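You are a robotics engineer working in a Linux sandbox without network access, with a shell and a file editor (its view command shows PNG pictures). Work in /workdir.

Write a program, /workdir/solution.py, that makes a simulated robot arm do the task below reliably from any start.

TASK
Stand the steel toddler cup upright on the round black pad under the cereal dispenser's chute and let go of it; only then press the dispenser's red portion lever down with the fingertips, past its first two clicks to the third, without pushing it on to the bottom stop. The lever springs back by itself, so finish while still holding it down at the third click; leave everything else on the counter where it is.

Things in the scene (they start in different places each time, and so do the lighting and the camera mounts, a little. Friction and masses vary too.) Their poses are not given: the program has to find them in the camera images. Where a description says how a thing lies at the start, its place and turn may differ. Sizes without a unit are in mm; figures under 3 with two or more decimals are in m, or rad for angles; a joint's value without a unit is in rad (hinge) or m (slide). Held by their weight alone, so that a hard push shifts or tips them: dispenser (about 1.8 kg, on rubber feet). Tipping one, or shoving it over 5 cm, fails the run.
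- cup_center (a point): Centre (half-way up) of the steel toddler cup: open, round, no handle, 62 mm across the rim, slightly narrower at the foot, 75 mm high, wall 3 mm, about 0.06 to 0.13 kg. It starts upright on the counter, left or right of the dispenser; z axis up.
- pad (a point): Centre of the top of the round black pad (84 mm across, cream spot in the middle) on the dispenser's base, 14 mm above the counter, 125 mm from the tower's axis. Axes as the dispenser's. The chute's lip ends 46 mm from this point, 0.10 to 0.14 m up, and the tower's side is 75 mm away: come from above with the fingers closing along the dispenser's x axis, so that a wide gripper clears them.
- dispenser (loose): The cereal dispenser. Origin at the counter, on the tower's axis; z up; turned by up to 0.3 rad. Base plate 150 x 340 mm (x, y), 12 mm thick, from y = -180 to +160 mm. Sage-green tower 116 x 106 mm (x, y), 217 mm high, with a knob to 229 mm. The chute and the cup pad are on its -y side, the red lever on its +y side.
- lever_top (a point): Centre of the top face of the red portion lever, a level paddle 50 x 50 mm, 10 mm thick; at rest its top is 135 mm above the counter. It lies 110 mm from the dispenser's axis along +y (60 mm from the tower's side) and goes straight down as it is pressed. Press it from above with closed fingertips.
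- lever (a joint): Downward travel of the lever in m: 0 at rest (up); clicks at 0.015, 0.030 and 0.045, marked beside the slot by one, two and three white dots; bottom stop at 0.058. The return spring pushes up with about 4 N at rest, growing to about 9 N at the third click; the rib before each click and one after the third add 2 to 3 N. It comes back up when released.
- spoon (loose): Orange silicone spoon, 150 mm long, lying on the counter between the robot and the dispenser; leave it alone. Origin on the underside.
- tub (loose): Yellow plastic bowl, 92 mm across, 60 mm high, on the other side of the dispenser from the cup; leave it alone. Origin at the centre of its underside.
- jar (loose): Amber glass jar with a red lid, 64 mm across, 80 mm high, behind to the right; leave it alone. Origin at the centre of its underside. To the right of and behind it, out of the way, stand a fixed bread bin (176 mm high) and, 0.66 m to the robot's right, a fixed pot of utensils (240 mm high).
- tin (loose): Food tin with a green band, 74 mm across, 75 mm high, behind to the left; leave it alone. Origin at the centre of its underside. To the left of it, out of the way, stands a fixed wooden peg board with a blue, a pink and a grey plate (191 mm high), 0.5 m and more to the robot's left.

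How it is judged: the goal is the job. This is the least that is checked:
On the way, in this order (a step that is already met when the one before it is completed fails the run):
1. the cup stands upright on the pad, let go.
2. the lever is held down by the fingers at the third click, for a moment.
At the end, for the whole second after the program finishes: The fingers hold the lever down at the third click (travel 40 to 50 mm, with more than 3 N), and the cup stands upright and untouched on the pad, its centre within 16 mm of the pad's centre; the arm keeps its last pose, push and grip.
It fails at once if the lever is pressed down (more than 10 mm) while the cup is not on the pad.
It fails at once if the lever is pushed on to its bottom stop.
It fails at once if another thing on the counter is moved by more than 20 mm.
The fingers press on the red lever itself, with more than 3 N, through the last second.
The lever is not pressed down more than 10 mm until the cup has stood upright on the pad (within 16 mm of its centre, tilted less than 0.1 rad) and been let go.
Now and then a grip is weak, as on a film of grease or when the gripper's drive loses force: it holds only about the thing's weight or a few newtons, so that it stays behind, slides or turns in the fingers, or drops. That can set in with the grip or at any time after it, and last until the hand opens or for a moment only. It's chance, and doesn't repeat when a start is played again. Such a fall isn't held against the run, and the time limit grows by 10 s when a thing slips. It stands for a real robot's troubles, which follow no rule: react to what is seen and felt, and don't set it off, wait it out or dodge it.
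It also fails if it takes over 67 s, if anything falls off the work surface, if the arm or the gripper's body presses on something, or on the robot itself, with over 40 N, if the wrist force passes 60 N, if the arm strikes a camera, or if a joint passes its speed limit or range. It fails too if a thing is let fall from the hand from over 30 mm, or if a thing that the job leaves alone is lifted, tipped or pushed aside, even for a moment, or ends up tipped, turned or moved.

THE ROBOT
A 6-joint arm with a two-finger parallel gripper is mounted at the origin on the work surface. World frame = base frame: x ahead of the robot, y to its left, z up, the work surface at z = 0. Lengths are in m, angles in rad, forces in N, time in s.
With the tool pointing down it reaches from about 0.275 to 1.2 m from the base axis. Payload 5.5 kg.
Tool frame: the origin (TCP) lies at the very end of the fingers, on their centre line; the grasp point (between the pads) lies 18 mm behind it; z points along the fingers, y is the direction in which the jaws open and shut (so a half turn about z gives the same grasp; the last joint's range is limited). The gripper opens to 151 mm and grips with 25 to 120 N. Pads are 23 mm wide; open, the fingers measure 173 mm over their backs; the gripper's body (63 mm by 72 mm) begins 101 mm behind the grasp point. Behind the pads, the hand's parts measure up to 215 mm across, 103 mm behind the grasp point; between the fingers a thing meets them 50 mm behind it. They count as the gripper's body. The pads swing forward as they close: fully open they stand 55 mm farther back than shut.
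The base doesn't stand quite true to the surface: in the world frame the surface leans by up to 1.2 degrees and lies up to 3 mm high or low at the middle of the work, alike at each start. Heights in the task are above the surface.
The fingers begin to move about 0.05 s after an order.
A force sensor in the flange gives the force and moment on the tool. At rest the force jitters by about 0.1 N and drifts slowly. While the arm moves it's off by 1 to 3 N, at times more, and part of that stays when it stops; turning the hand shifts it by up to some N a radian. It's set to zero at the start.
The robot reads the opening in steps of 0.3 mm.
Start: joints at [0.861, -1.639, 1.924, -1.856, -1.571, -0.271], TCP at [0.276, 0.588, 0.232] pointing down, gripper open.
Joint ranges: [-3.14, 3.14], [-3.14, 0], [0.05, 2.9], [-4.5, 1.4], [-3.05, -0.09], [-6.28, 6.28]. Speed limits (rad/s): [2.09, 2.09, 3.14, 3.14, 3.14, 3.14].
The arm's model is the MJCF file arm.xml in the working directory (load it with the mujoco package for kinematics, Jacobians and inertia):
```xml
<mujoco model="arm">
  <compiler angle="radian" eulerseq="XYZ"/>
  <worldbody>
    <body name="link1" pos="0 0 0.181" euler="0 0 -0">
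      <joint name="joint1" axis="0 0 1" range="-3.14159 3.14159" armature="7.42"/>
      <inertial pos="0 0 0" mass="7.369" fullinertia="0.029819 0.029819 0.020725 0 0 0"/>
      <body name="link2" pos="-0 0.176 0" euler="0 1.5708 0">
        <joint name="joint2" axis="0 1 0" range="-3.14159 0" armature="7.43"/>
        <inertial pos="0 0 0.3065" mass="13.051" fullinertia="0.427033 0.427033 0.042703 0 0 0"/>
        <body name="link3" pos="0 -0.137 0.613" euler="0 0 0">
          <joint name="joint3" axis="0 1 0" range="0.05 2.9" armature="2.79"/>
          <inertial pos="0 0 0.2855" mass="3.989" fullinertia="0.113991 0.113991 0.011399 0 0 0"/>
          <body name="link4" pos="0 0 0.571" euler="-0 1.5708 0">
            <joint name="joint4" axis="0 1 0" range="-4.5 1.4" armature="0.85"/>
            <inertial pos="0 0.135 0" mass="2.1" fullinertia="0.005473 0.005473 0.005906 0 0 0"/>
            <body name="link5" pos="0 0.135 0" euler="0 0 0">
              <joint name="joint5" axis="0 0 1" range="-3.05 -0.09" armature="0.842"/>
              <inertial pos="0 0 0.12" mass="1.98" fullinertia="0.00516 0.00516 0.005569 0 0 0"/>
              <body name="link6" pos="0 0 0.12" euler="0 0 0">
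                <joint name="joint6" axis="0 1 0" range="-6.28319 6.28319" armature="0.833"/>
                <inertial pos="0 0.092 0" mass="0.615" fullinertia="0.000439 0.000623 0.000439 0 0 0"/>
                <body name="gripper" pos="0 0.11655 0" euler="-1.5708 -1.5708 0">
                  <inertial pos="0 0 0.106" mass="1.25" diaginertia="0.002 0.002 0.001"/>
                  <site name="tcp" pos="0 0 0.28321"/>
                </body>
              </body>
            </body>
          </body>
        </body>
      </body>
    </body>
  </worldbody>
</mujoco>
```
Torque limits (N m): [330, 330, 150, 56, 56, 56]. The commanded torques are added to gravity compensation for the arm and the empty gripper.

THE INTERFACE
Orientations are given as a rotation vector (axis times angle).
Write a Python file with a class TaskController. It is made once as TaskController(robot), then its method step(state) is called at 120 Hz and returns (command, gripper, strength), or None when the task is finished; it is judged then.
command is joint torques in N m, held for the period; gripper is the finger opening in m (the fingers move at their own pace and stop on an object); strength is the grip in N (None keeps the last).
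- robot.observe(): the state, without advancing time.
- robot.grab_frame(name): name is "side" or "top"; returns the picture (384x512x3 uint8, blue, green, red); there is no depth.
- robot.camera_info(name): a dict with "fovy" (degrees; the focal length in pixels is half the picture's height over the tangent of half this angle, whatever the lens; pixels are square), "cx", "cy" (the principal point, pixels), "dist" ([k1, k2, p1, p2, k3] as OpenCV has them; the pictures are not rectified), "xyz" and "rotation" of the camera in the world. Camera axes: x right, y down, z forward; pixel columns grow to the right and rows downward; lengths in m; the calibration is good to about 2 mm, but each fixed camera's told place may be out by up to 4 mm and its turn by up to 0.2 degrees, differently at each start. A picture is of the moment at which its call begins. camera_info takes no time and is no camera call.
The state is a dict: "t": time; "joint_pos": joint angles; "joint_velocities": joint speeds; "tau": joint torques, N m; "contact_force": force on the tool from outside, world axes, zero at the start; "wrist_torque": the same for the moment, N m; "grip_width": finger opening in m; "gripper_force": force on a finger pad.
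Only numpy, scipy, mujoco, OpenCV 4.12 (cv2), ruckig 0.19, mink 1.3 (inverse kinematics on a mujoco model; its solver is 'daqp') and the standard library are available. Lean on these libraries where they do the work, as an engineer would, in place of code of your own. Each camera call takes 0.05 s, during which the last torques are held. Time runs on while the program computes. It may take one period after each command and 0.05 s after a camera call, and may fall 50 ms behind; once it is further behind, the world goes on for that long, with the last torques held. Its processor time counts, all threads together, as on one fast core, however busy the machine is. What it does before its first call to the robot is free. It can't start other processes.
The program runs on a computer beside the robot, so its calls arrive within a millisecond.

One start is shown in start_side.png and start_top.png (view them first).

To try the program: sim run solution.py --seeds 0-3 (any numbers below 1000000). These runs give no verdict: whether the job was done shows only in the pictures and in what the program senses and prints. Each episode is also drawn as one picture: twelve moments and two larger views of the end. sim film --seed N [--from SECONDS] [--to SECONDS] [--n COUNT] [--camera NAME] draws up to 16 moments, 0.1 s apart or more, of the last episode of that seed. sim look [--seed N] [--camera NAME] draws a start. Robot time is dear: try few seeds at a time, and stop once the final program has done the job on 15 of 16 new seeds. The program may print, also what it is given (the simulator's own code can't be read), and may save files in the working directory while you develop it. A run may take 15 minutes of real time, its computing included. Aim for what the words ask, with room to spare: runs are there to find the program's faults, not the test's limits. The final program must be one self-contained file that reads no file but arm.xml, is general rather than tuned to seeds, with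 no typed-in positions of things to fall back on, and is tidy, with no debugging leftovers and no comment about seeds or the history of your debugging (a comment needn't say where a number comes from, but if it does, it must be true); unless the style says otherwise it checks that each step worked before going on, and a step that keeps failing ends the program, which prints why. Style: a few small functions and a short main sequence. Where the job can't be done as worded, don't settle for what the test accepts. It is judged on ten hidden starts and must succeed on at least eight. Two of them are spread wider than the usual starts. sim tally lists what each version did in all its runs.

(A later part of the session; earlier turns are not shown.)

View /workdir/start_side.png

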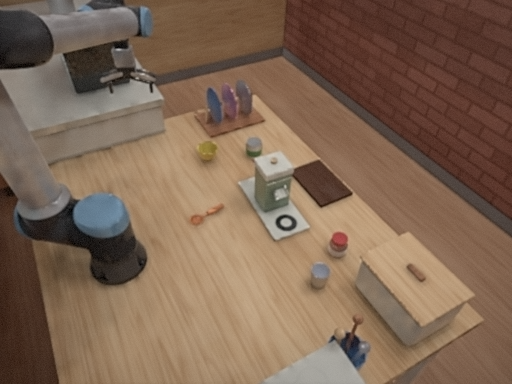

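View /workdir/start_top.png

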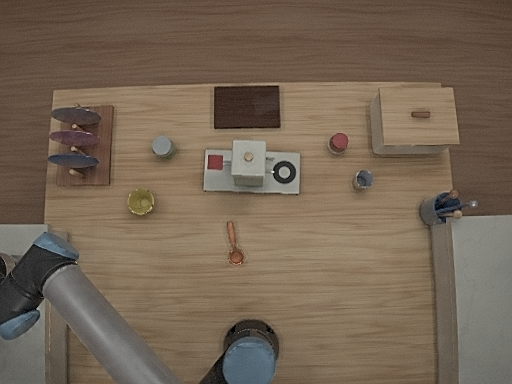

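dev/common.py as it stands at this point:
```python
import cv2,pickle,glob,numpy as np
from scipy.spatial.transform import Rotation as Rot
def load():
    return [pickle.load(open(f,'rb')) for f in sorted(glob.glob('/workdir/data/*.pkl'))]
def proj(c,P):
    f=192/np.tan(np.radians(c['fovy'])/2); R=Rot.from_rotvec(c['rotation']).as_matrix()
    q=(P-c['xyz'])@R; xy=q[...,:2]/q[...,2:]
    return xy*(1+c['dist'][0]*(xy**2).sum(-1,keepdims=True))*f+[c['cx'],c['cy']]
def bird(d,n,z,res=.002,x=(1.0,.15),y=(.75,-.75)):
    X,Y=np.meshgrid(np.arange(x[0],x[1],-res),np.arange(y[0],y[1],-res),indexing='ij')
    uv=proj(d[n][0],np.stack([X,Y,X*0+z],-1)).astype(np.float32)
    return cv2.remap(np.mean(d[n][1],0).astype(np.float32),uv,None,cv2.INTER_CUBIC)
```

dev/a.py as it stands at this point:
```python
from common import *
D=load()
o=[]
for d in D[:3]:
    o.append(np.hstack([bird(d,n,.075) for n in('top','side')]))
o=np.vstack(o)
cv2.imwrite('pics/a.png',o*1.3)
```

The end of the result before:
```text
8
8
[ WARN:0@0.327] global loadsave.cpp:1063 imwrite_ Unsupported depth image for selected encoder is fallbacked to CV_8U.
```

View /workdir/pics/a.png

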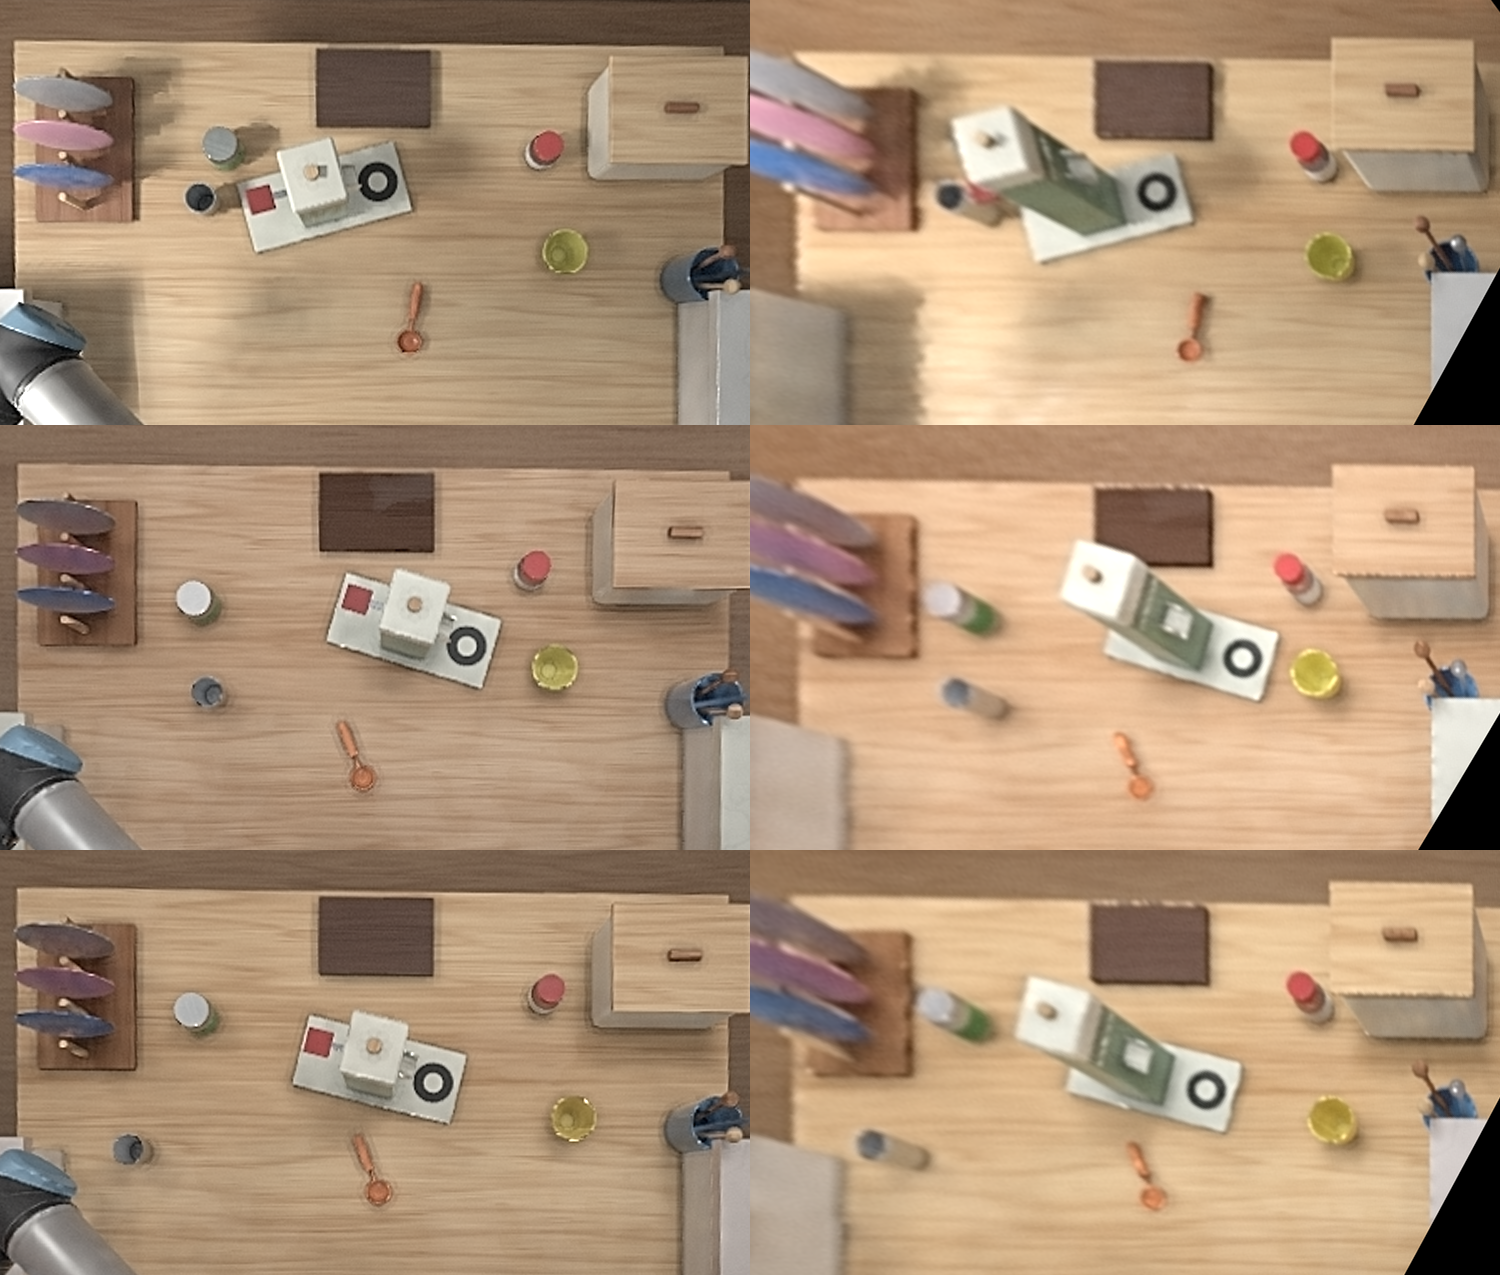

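```bash
cd /workdir; cat > dev/a.py <<'E'
from common import *
D=load()
o=[];crops=[]
for i,d in enumerate(D):
    b=bird(d,'top',.075)
    L=np.log(cv2.GaussianBlur(b,(0,0),1)+5)
    cool=L[...,0]-L[...,2]; cool-=np.median(cool[100:,150:600])
    lum=L.mean(-1); lum-=np.median(lum[100:,150:600])
    g=L[...,1]-L[...,2]; g-=np.median(g[100:,150:600])
    k=np.zeros((61,61),np.float32); cv2.circle(k,(30,30),28,-1,-1); cv2.circle(k,(30,30),20,0,-1); k/=-k.sum(); k2=cv2.circle(k*0,(30,30),13,1,-1); k+=k2/k2.sum()
    s=cv2.filter2D(cool,-1,k); s[lum>-.1]=0; s[:150]=0; s[:,:110]=0; s[:,650:]=0; s[:,245:490]=0;s[350:]=0
    r,c=np.unravel_index(s.argmax(),s.shape); p=(1-r*.002,.75-c*.002); print(i,np.round(p,3),s.max())
    kw=dict(res=.0008,x=(p[0]+.06,p[0]-.0599),y=(p[1]+.06,p[1]-.0599))
    t=bird(d,'top',.075,**kw); sd=bird(d,'side',.075,**kw)
    L=np.log(t+5); cl=L[...,0]-L[...,2]
    crops.append(np.hstack([t*1.4,np.repeat((cl[...,None]+.6)*280,3,-1),sd*1.2]))
    if i<6:o.append(np.stack([cool*300+80,g*400+128,lum*100+128],-1))
cv2.imwrite('pics/a.png',np.vstack([np.hstack(crops[k:k+3]) for k in range(0,18,3)]).clip(0,255).astype(np.uint8))
cv2.imwrite('pics/b.png',np.vstack([np.hstack(o[k:k+2]) for k in range(0,6,2)]).clip(0,255).astype(np.uint8))
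E
python dev/a.py
```

View /workdir/pics/a.png

View /workdir/pics/b.png

```text
0 [0.606 0.348] 0.3748837
1 [0.468 0.338] 0.38504484
2 [0.402 0.496] 0.34928387
3 [ 0.438 -0.466] 0.32595906
4 [0.452 0.396] 0.41026244
5 [0.556 0.316] 0.3495481
6 [ 0.486 -0.394] 0.26996902
7 [0.51 0.32] 0.36700562
8 [ 0.45  -0.486] 0.3761228
9 [ 0.478 -0.32 ] 0.36432448
10 [ 0.448 -0.398] 0.3684514
11 [0.436 0.488] 0.34034154
12 [0.542 0.324] 0.28734478
13 [0.422 0.522] 0.37907118
14 [0.68  0.322] 0.31693178
15 [ 0.602 -0.316] 0.3610124
16 [ 0.424 -0.274] 0.24742478
17 [0.524 0.324] 0.36526814
/workdir/dev/a.py:15: RuntimeWarning: invalid value encountered in log
  L=np.log(t+5); cl=L[...,0]-L[...,2]
/workdir/dev/a.py:18: RuntimeWarning: invalid value encountered in cast
  cv2.imwrite('pics/a.png',np.vstack([np.hstack(crops[k:k+3]) for k in range(0,18,3)]).clip(0,255).astype(np.uint8))
```

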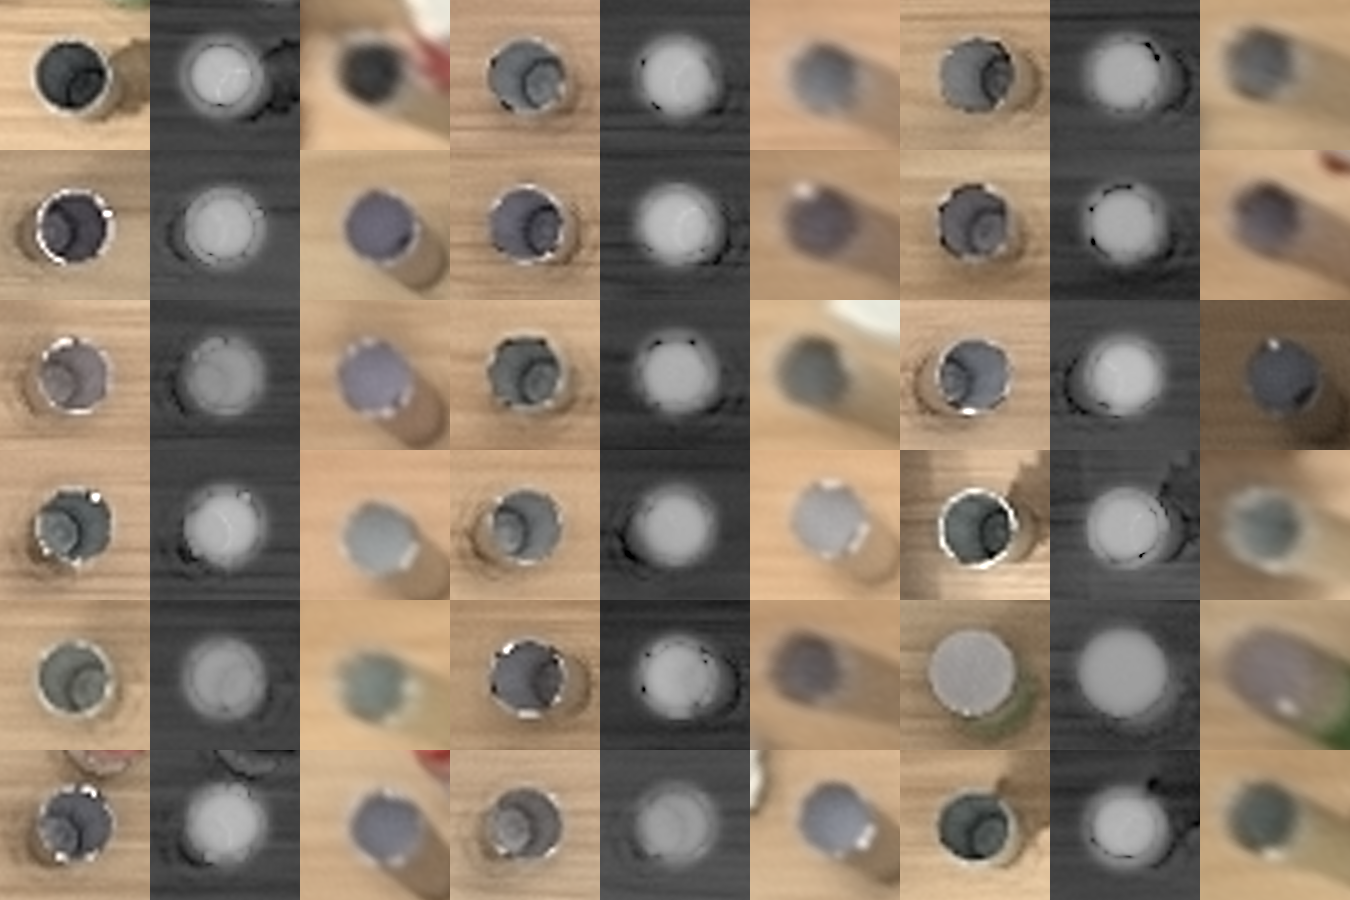

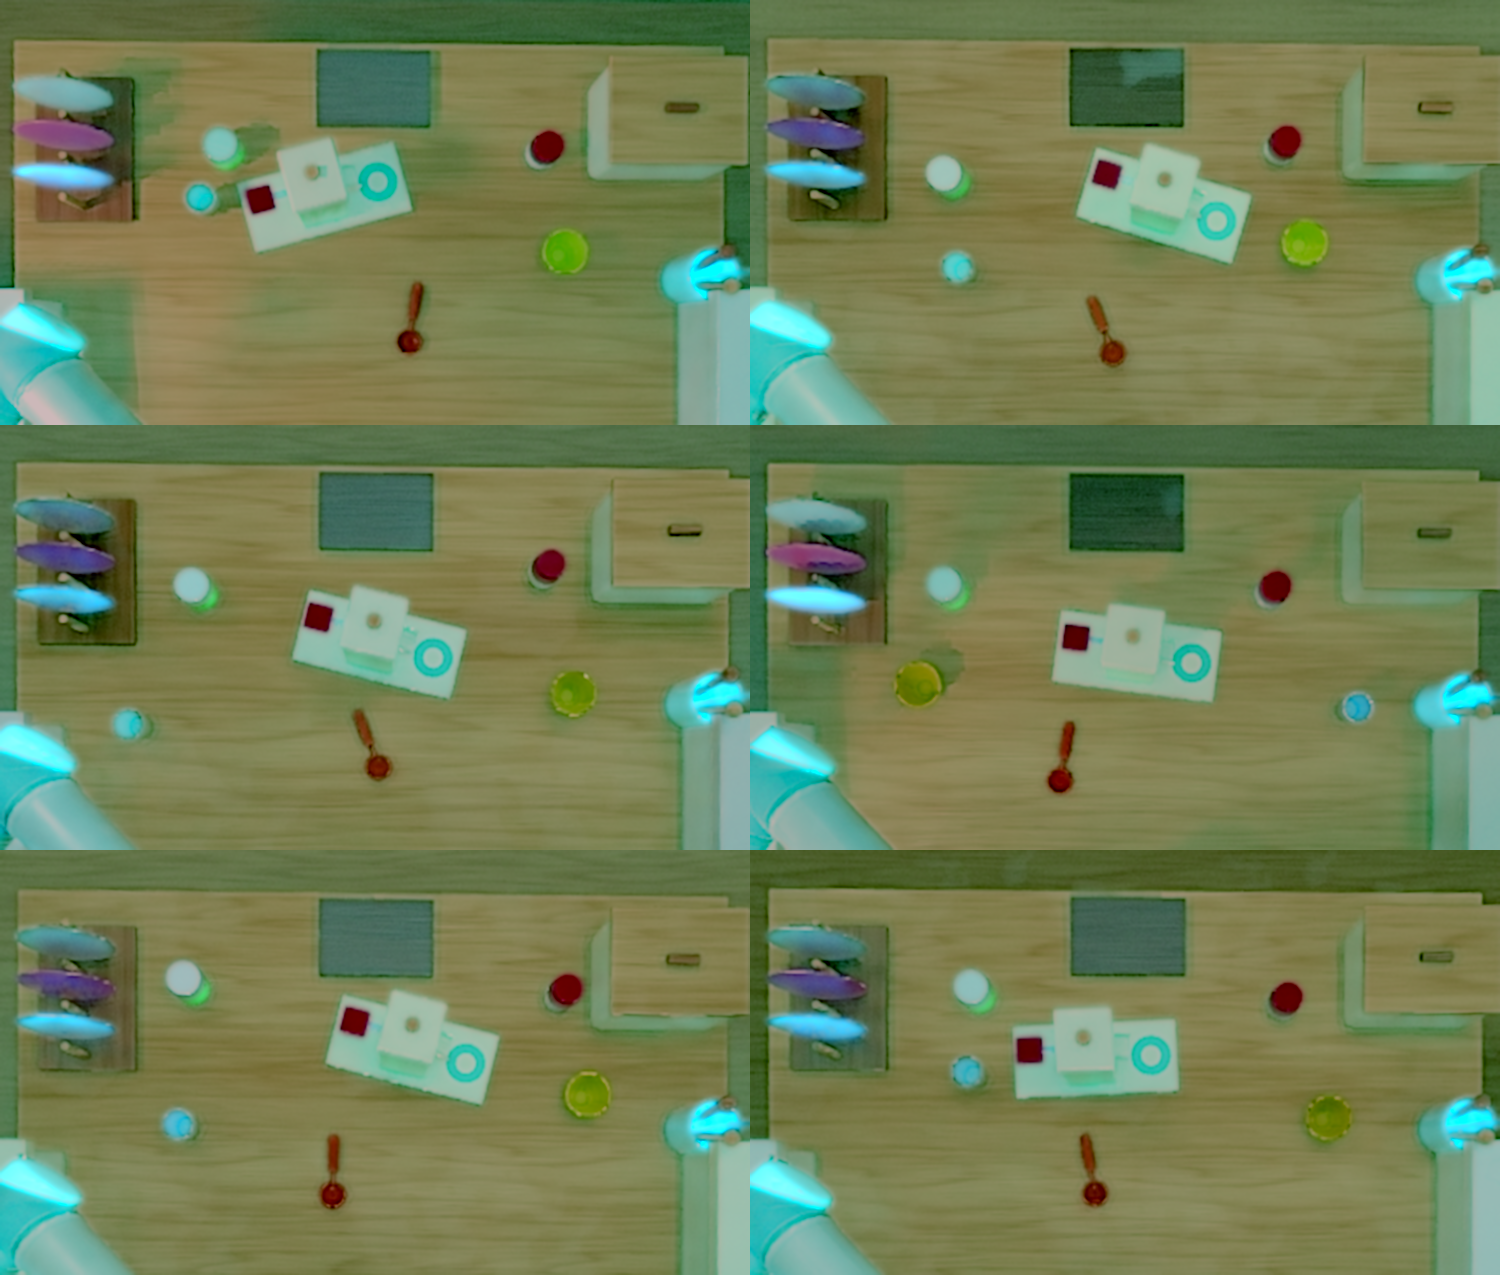

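```bash
cd /workdir; cat > solution.py <<'E'
"""Stand the steel cup on the dispenser's pad, then hold the lever at its third click."""
import cv2
import mink
import mujoco
import numpy as np
import ruckig
from scipy import ndimage, sparse
from scipy.sparse.csgraph import dijkstra
from scipy.interpolate import CubicSpline
from scipy.spatial.transform import Rotation, Slerp

DT = 1 / 120
UP = np.array([0.0, 0.0, 1.0])

# Sizes of the things, in m.
CUP_RADIUS, CUP_HEIGHT = 0.031, 0.075
PAD_RADIUS, PAD_HEIGHT, PAD_Y = 0.042, 0.014, -0.125
LEVER_SIZE, LEVER_HEIGHT, LEVER_Y = 0.050, 0.135, 0.110
THIRD_CLICK = 0.045
PLATE = (-0.075, 0.075, -0.180, 0.160)   # x and y bounds in the dispenser's frame
TOWER = (-0.058, 0.058, -0.053, 0.053)

# The searched part of the counter, as a map of square cells.
CELL = 0.002
GRID = np.stack(np.meshgrid(np.arange(0.15, 0.90, CELL), np.arange(-0.72, 0.72, CELL),
                            indexing="ij"), -1)


class Failure(Exception):
    """A step that cannot be completed."""


# ---------------------------------------------------------------- seeing

class View:
    """A calibrated picture that can be laid out on any level plane."""

    def __init__(self, info, frames):
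        self.picture = np.mean(frames, 0, dtype=np.float32)
        self.origin = np.asarray(info["xyz"])
        self.axes = Rotation.from_rotvec(info["rotation"]).as_matrix()
        focal = len(self.picture) / 2 / np.tan(np.radians(info["fovy"]) / 2)
        self.lens = np.array([[focal, 0, info["cx"]], [0, focal, info["cy"]], [0, 0, 1]])
        self.distortion = np.asarray(info["dist"])

    def layer(self, height):
        """Log brightness, blueness and greenness of each cell, relative to the counter's wood."""
        corner = np.append(GRID[0, 0], height) - self.origin
        cell_to_ray = self.axes.T @ np.column_stack([[0, CELL, 0], [CELL, 0, 0], corner])
        pixels, _ = cv2.initUndistortRectifyMap(self.lens, self.distortion, np.linalg.inv(cell_to_ray),
                                                np.eye(3), GRID.shape[1::-1], cv2.CV_32FC2)
        blue, green, red = cv2.split(np.log(cv2.remap(self.picture, pixels, None, cv2.INTER_LINEAR) + 5))
        return [m - np.median(m[::8, ::8]) for m in ((blue + green + red) / 3, blue - red, green - red)]


def distance_to(xy):
    return np.hypot(GRID[..., 0] - xy[0], GRID[..., 1] - xy[1])


def disc(radius, reach):
    """Soft-edged disc in a square template that extends `reach` from its centre."""
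    axis = np.arange(-round(reach / CELL), round(reach / CELL) + 1) * CELL
    return np.clip(0.5 + (radius - np.hypot(*np.meshgrid(axis, axis))) / 0.006, 0, 1).astype(np.float32)


def match(image, template):
    """Normalised correlation with the template centred on each cell."""
    padded = np.pad(image, len(template) // 2, mode="edge")
    return cv2.matchTemplate(padded, template, cv2.TM_CCOEFF_NORMED)


def peak(score, allowed):
    """Place and value of the best allowed score."""
    best = np.unravel_index(np.where(allowed, score, -np.inf).argmax(), score.shape)
    return GRID[best], score[best]


class Dispenser:
    """The dispenser's pose, from its black pad and its red lever."""

    def __init__(self, top, side):
        ring = disc(0.020, 0.05) - disc(PAD_RADIUS, 0.05)
        pad, fit = peak(match(top.layer(PAD_HEIGHT)[0], ring), True)
        red = -top.layer(LEVER_HEIGHT)[2]
        arc = (abs(distance_to(pad) - (LEVER_Y - PAD_Y)) < 0.015) & (GRID[..., 1] > pad[1] + 0.19)
        lever, redness = peak(cv2.filter2D(red, -1, disc(0.028, 0.034) / disc(0.028, 0.034).sum()), arc)
        print('pad',pad,fit,'lever',lever,redness,np.linalg.norm(lever-pad))
        pad2, fit2 = peak(match(side.layer(PAD_HEIGHT)[0], ring), distance_to(pad) < 0.025)
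        print('   side',np.round((pad2-pad)*1000),fit2)
        self.pad=pad;self.lever=lever
E
cat > dev/b.py <<'E'
from common import *
import sys,time; sys.path.insert(0,'/workdir')
from solution import *
np.set_printoptions(precision=3,suppress=True)
for i,d in enumerate(load()):
    t0=time.time()
    top,side=[View(*d[n]) for n in('top','side')]
    D=Dispenser(top,side)
    l,b,g=top.layer(.075)
    s=match(b,disc(.030,.044)); c=cv2.filter2D(b,-1,disc(.025,.03)/disc(.025,.03).sum())
    ok=c>.12
    gg=cv2.GaussianBlur(g,(0,0),3)
    for k in range(3):
        p,v=peak(s,ok); ok&=distance_to(p)>.05
        n=distance_to(p)
        print('      ',p,round(v,3),'blue',b[n<.025].mean().round(2),'lum',l[n<.025].mean().round(2),'green',(gg-.4*cv2.GaussianBlur(b,(0,0),3))[n<.055].max().round(2), end='')
        if k==0:
            p2,v2=peak(match(side.layer(.075)[1],disc(.030,.044)),n<.025); print(' side',(p2-p)*1000,round(v2,2),end='')
        print()
print(time.time()-t0)
E
python dev/b.py
```

```text
pad [ 0.652 -0.004] 0.94808775 lever [0.59 0.22] 0.3641583 0.23242202993692335
   side [ 0. -6.] 0.9185209
       [0.604 0.35 ] 0.909 blue 0.36 lum -0.94 green 0.02 side [4. 0.] 0.79
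       [0.712 0.31 ] 0.899 blue 0.35 lum 0.02 green 0.11
       [ 0.674 -0.45 ] 0.661 blue 0.18 lum 0.1 green 0.01
pad [ 0.57  -0.188] 0.93779093 lever [0.638 0.034] 0.2819601 0.23218096390531265
   side [-4. -4.] 0.91754276
       [0.468 0.336] 0.944 blue 0.37 lum -0.44 green 0.04 side [-4.  2.] 0.88
       [0.654 0.362] 0.879 blue 0.35 lum 0.35 green 0.1
       [0.66 0.68] 0.609 blue 0.42 lum -0.42 green -0.0
pad [ 0.546 -0.118] 0.9537481 lever [0.602 0.108] 0.37303156 0.23283470531688374
   side [6. 2.] 0.92181283
       [0.402 0.498] 0.922 blue 0.36 lum -0.49 green 0.01 side [8. 6.] 0.84
       [0.68  0.368] 0.887 blue 0.38 lum 0.2 green 0.13
       [0.65  0.574] 0.647 blue 0.49 lum -0.6 green -0.03
pad [ 0.534 -0.136] 0.9307973 lever [0.564 0.094] 0.34708184 0.23194827009486424
   side [2. 2.] 0.9029719
       [ 0.438 -0.464] 0.938 blue 0.32 lum -0.75 green 0.0 side [-2. -8.] 0.94
       [0.682 0.362] 0.916 blue 0.34 lum 0.08 green 0.11
       [0.828 0.67 ] 0.665 blue 0.28 lum 0.03 green 0.0
pad [ 0.586 -0.186] 0.94875723 lever [0.644 0.038] 0.36161175 0.23138712150852322
   side [-2. -6.] 0.93645614
       [0.454 0.394] 0.945 blue 0.4 lum -0.58 green 0.0 side [0. 6.] 0.84
       [0.744 0.384] 0.885 blue 0.35 lum 0.34 green 0.14
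       [ 0.462 -0.662] 0.65 blue 0.71 lum -0.86 green 0.07
pad [ 0.602 -0.052] 0.95411617 lever [0.59  0.182] 0.3495225 0.23430749027719983
   side [0. 4.] 0.90245104
       [0.558 0.316] 0.906 blue 0.33 lum -0.57 green 0.01 side [4. 4.] 0.82
       [0.726 0.308] 0.899 blue 0.35 lum 0.17 green 0.11
       [ 0.466 -0.67 ] 0.669 blue 0.7 lum -0.98 green 0.06
pad [ 0.574 -0.132] 0.9659167 lever [0.59  0.102] 0.21899986 0.23454637068179096
   side [0. 4.] 0.9150258
       [ 0.486 -0.394] 0.945 blue 0.25 lum -0.34 green 0.0 side [-2.  0.] 0.95
       [0.64  0.308] 0.904 blue 0.32 lum 0.14 green 0.09
       [0.83  0.672] 0.628 blue 0.24 lum -0.33 green 0.0
pad [ 0.506 -0.04 ] 0.9519096 lever [0.542 0.192] 0.3745501 0.23477648945326723
   side [-4.  6.] 0.919215
       [0.51  0.318] 0.934 blue 0.36 lum -0.56 green 0.04 side [ 0. 16.] 0.76
       [0.684 0.36 ] 0.892 blue 0.39 lum 0.21 green 0.15
       [0.642 0.564] 0.651 blue 0.48 lum -0.54 green -0.02
pad [ 0.498 -0.11 ] 0.9394428 lever [0.458 0.12 ] 0.3592928 0.23345235059857525
   side [ 0. -4.] 0.94111073
       [ 0.45  -0.486] 0.941 blue 0.39 lum -0.46 green 0.02 side [-2. -6.] 0.95
       [0.694 0.366] 0.888 blue 0.35 lum 0.31 green 0.12
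       [ 0.464 -0.67 ] 0.657 blue 0.73 lum -1.05 green 0.08
pad [ 0.554 -0.03 ] 0.95009613 lever [0.514 0.2  ] 0.30598322 0.23345235059857525
   side [-10.   0.] 0.92254674
       [ 0.478 -0.32 ] 0.939 blue 0.37 lum -0.5 green 0.05 side [-12.  -4.] 0.95
       [0.728 0.374] 0.891 blue 0.33 lum 0.27 green 0.17
       [0.834 0.682] 0.659 blue 0.18 lum -0.41 green -0.0
pad [ 0.56 -0.19] 0.94065905 lever [0.626 0.032] 0.3318438 0.2316031087874256
   side [8. 2.] 0.9503964
       [ 0.448 -0.398] 0.941 blue 0.37 lum -0.41 green 0.03 side [ 4. -4.] 0.95
       [0.69  0.334] 0.898 blue 0.36 lum 0.16 green 0.09
       [0.642 0.576] 0.626 blue 0.49 lum -0.64 green -0.02
pad [ 0.526 -0.116] 0.9132357 lever [0.57  0.112] 0.42422107 0.23220680437920008
   side [ 0. -2.] 0.8817043
       [0.434 0.488] 0.926 blue 0.35 lum -0.61 green 0.06 side [0. 8.] 0.88
       [0.706 0.394] 0.856 blue 0.33 lum 0.23 green 0.15
       [0.824 0.672] 0.648 blue 0.32 lum 0.21 green 0.01
pad [ 0.562 -0.188] 0.9385182 lever [0.596 0.044] 0.26177165 0.23447814397081895
   side [-8. -6.] 0.9092816
       [0.54  0.324] 0.941 blue 0.28 lum -0.41 green 0.04 side [-8. -2.] 0.89
       [0.728 0.394] 0.897 blue 0.35 lum 0.09 green 0.11
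       [0.832 0.678] 0.648 blue 0.25 lum -0.26 green 0.0
pad [ 0.538 -0.232] 0.92858285 lever [ 0.588 -0.006] 0.23707458 0.23146490014686913
   side [4. 2.] 0.947415
       [0.42 0.52] 0.932 blue 0.36 lum -0.54 green 0.0 side [ 4. 10.] 0.87
       [0.68  0.328] 0.89 blue 0.38 lum 0.29 green 0.09
       [ 0.462 -0.662] 0.652 blue 0.74 lum -1.07 green 0.05
pad [ 0.51  -0.124] 0.9159083 lever [0.574 0.102] 0.30960253 0.23488720697390075
   side [ 0. -2.] 0.89410377
       [ 0.436 -0.376] 0.941 blue 0.26 lum -0.33 green 0.0 side [-2. -6.] 0.94
       [0.682 0.324] 0.888 blue 0.28 lum -0.02 green 0.08
       [0.824 0.678] 0.651 blue 0.27 lum 0.1 green 0.0
pad [ 0.564 -0.056] 0.94841945 lever [0.512 0.172] 0.32345134 0.23385465571589567
   side [ 0. -2.] 0.90363806
       [ 0.604 -0.316] 0.947 blue 0.34 lum -0.53 green 0.0 side [-4. -8.] 0.93
       [0.672 0.374] 0.902 blue 0.35 lum 0.18 green 0.14
       [0.826 0.68 ] 0.679 blue 0.22 lum -0.2 green -0.0
pad [ 0.538 -0.118] 0.96324205 lever [0.556 0.114] 0.27549744 0.23269722817429542
   side [ 6. -4.] 0.9231059
       [ 0.424 -0.276] 0.946 blue 0.26 lum -0.41 green 0.01 side [ 4. -8.] 0.94
       [0.668 0.324] 0.894 blue 0.33 lum 0.18 green 0.09
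       [0.35 0.69] 0.648 blue 0.57 lum -0.05 green 0.07
pad [ 0.608 -0.166] 0.9155839 lever [0.63  0.066] 0.3706526 0.23304076896543252
   side [6. 2.] 0.8841113
       [0.522 0.322] 0.923 blue 0.34 lum -0.69 green 0.05 side [6. 8.] 0.85
       [0.68  0.364] 0.903 blue 0.35 lum 0.01 green 0.12
       [0.822 0.668] 0.671 blue 0.32 lum 0.12 green 0.0
0.07633113861083984
```

```bash
cd /workdir; python - <<'E'
s=open('solution.py').read()
s=s[:s.index('class Dispenser:')]
s+='''def locate(top, side, height, score, allowed):
    """Best place by `score` in the top view, refined by the side view where that sees it too."""
    xy, fit = peak(score(top.layer(height)), allowed)
    side_xy, side_fit = peak(score(side.layer(height)), distance_to(xy) < 0.02)
    if side_fit < 0.85:
        return xy, fit
    rows, seen = [[0, 0, 0.5]], [0]   # the true height is close to the stated one
    for view, place in ((top, xy), (side, side_xy)):
        parallax = (place - view.origin[:2]) / (view.origin[2] - height)
        rows += [[1, 0, parallax[0]], [0, 1, parallax[1]]]
        seen += list(place)
    return np.linalg.lstsq(np.array(rows), np.array(seen), rcond=None)[0][:2], fit


def pad_score(layer):
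    return match(layer[0], disc(0.020, 0.05) - disc(PAD_RADIUS, 0.05))


def cup_score(layer):
    """The cup's mouth is a grey disc, smaller and darker than the tin's lid."""
    brightness, blueness, _ = layer
    fit = match(blueness, disc(0.030, 0.044))
    small = fit > match(blueness, disc(0.037, 0.051)) - 0.02
    grey = cv2.blur(blueness, (19, 19)) > 0.1
    return fit * grey * small - 0.2 * np.clip(cv2.blur(brightness, (19, 19)) + 0.2, 0, 1)


class Dispenser:
    """The dispenser's pose, from its black pad and its red lever."""

    def __init__(self, top, side):
        self.pad, fit = locate(top, side, PAD_HEIGHT, pad_score, True)
        pad, _ = peak(pad_score(top.layer(PAD_HEIGHT)), True)
        redness = cv2.GaussianBlur(-top.layer(LEVER_HEIGHT)[2], (0, 0), 0.4 * LEVER_SIZE / CELL)
        arc = (abs(distance_to(pad) - (LEVER_Y - PAD_Y)) < 0.015) & (GRID[..., 1] > pad[1] + 0.19)
        lever, red = peak(redness, arc)
        if fit < 0.7 or red < 0.05:
            raise Failure("the dispenser is not in sight")
        self.yaw = np.arctan2(pad[0] - lever[0], lever[1] - pad[1])
        self.axes = Rotation.from_rotvec(self.yaw * UP).as_matrix()[:2, :2]
        self.origin = self.pad - self.axes @ [0, PAD_Y]

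    def point(self, x, y):
        return self.origin + self.axes @ [x, y]

    def covers(self, bounds, xy=GRID):
        x, y = np.moveaxis((xy - self.origin) @ self.axes, -1, 0)
        return (bounds[0] < x) & (x < bounds[1]) & (bounds[2] < y) & (y < bounds[3])


# ---------------------------------------------------------------- planning

def clearance_map(top, dispenser, cup):
    """Free room around each cell. Tall things count as nearer than they are, flat ones as farther."""
    brightness, blueness, greenness = (cv2.GaussianBlur(m, (0, 0), 2) for m in top.layer(CUP_HEIGHT))
    plate = dispenser.covers(np.add(PLATE, [-0.03, 0.03, -0.02, 0.02]))
    others = ~plate & (distance_to(cup) > CUP_RADIUS + 0.016)
    standing = others & ((blueness > 0.17) | (abs(blueness - greenness) > 0.25))
    flat = others & ((greenness < -0.15) | (brightness < -0.5)) | dispenser.covers(PLATE)
    tall = dispenser.covers(TOWER) | dispenser.covers(LEVER_AND_CHUTE)
    room = [cv2.distanceTransform(np.uint8(~mask), cv2.DIST_L2, 5) * CELL + extra
            for mask, extra in ((standing, 0), (flat, 0.04), (tall, -0.025))]
    return np.min(room, 0)


def crowding(clearance, xy):
    cells = np.moveaxis((xy - GRID[0, 0]) / CELL, -1, 0)
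    return np.exp((0.06 - ndimage.map_coordinates(clearance, cells, order=1, mode="nearest")) / 0.015)


def grasp_yaw(clearance, cup, preferred):
    """The jaw direction that leaves the open fingers most room."""
    turns = np.radians(np.arange(-90, 91, 5))
    jaws = np.column_stack([np.cos(preferred + turns), np.sin(preferred + turns)])
    fingers = cup + jaws[:, None] * np.array([-0.09, -0.06, 0.06, 0.09])[:, None]
    return preferred + turns[np.argmin(crowding(clearance, fingers).sum(1) + 2 * turns ** 2)]


def carry_route(clearance, start, goal):
    """A smooth way across the counter, within the arm's reach, that keeps clear of things."""
    nodes = GRID[::5, ::5]
    cost = 1 + crowding(clearance, nodes) + np.exp(np.minimum(0.31 - distance_to((0, 0))[::5, ::5], 0.1) / 0.005)
    nodes, cost = nodes.reshape(-1, 2), cost.ravel()
    a, b = cKDTree(nodes).query_pairs(0.023, output_type="ndarray").T
    weights = np.linalg.norm(nodes[a] - nodes[b], axis=1) * (cost[a] + cost[b])
    graph = sparse.csr_matrix((weights, (a, b)), shape=(len(nodes),) * 2)
    node, last = (np.linalg.norm(nodes - p, axis=1).argmin() for p in (start, goal))
    _, towards_goal = dijkstra(graph, directed=False, indices=last, return_predecessors=True)
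    route = [start]
    while node != last and (node := towards_goal[node]) != last:
        route.append(nodes[node])
    route = np.array(route + [goal])
    for _ in range(8):
        route[1:-1] = (route[:-2] + 2 * route[1:-1] + route[2:]) / 4
    return route
'''
s=s.replace("from scipy.spatial.transform","from scipy.spatial import cKDTree\nfrom scipy.spatial.transform")
s=s.replace("TOWER = (-0.058, 0.058, -0.053, 0.053)\n","TOWER = (-0.058, 0.058, -0.053, 0.053)\nLEVER_AND_CHUTE = (-0.025, 0.025, -0.079, 0.135)\n")
open('solution.py','w').write(s)
E
cat > dev/b.py <<'E'
from common import *
import sys,time; sys.path.insert(0,'/workdir')
from solution import *
np.set_printoptions(precision=3,suppress=True)
out=[]
px=lambda p:tuple(np.round((np.array(p)-GRID[0,0])/CELL).astype(int)[::-1].tolist())
for i,d in enumerate(load()):
    t0=time.process_time()
    top,side=[View(*d[n]) for n in('top','side')]
    D=Dispenser(top,side)
    ok=~D.covers(PLATE)
    cup,fit=locate(top,side,.075,cup_score,ok)
    p2,f2=peak(cup_score(top.layer(.075)),ok&(distance_to(cup)>.05))
    cl=clearance_map(top,D,cup); yaw=grasp_yaw(cl,cup,D.yaw); r=carry_route(cl,cup,D.point(0,PAD_Y-.012))
    print(i,D.origin,round(D.yaw,3),cup,round(fit,2),'2nd',p2,round(f2,2),'yaw',round(yaw,2),'rmin',np.linalg.norm(r,axis=1).min().round(3),round(time.process_time()-t0,2))
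    im=bird(d,'top',.075,res=-CELL,x=(.15,.90),y=(-.72,.72)).clip(0,255).astype(np.uint8)
    im[abs(cl-.002)<.002]=(0,0,255); im[abs(cl-.05)<.001]=(255,0,0)
    cv2.polylines(im,[np.array([px(p) for p in r])],False,(0,255,0),2)
    u=np.array([np.cos(yaw),np.sin(yaw)])*.09; cv2.line(im,px(cup-u),px(cup+u),(0,255,255),3)
    cv2.circle(im,px(D.point(0,LEVER_Y)),3,(255,255,255),-1)
    out.append(cv2.resize(im[::-1,::-1],None,fx=.8,fy=.8,interpolation=cv2.INTER_AREA))
cv2.imwrite('pics/a.png',np.vstack([np.hstack(out[k:k+3]) for k in range(0,18,3)]))
E
python dev/b.py
```

View /workdir/pics/a.png

```text
0 [0.62  0.115] 0.268 [0.604 0.35 ] 0.91 2nd [0.648 0.61 ] 0.61 yaw 0.53 rmin 0.441 0.16
1 [ 0.606 -0.069] -0.295 [0.466 0.337] 0.94 2nd [0.66 0.68] 0.61 yaw -0.47 rmin 0.416 0.12
2 [0.579 0.003] -0.249 [0.402 0.498] 0.92 2nd [0.65  0.574] 0.65 yaw -0.07 rmin 0.406 0.13
3 [ 0.55  -0.012] -0.129 [ 0.438 -0.468] 0.94 2nd [0.682 0.36 ] 0.85 yaw -0.13 rmin 0.553 0.13
4 [ 0.618 -0.067] -0.251 [0.454 0.394] 0.95 2nd [0.828 0.674] 0.65 yaw -0.25 rmin 0.435 0.12
5 [0.595 0.074] 0.051 [0.558 0.316] 0.91 2nd [ 0.466 -0.67 ] 0.67 yaw 0.49 rmin 0.437 0.12
6 [ 0.582 -0.006] -0.068 [ 0.485 -0.394] 0.95 2nd [0.83  0.672] 0.63 yaw -0.07 rmin 0.59 0.12
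7 [0.523 0.085] -0.161 [0.51  0.318] 0.93 2nd [0.642 0.564] 0.65 yaw -0.16 rmin 0.341 0.13
8 [0.477 0.012] 0.171 [ 0.45 -0.49] 0.94 2nd [ 0.464 -0.67 ] 0.66 yaw 0.08 rmin 0.516 0.13
9 [0.529 0.094] 0.171 [ 0.474 -0.321] 0.94 2nd [0.726 0.374] 0.79 yaw 0.17 rmin 0.553 0.14
10 [ 0.599 -0.07 ] -0.295 [ 0.45 -0.4 ] 0.94 2nd [0.642 0.576] 0.63 yaw -0.29 rmin 0.594 0.13
11 [0.551 0.006] -0.197 [0.433 0.488] 0.93 2nd [0.316 0.624] 0.61 yaw -0.02 rmin 0.381 0.14
12 [ 0.578 -0.066] -0.144 [0.537 0.325] 0.94 2nd [0.832 0.678] 0.65 yaw -0.23 rmin 0.395 0.12
13 [ 0.566 -0.109] -0.216 [0.42  0.519] 0.93 2nd [ 0.462 -0.662] 0.65 yaw 0.22 rmin 0.393 0.13
14 [ 0.544 -0.004] -0.274 [ 0.436 -0.378] 0.94 2nd [0.65 0.61] 0.61 yaw -0.27 rmin 0.525 0.12
15 [0.537 0.065] 0.222 [ 0.604 -0.319] 0.95 2nd [0.826 0.68 ] 0.68 yaw 0.57 rmin 0.571 0.13
16 [0.552 0.005] -0.085 [ 0.427 -0.279] 0.95 2nd [0.64  0.572] 0.65 yaw -0.09 rmin 0.51 0.13
17 [ 0.622 -0.041] -0.094 [0.523 0.321] 0.92 2nd [0.326 0.626] 0.62 yaw -0.53 rmin 0.43 0.13
```

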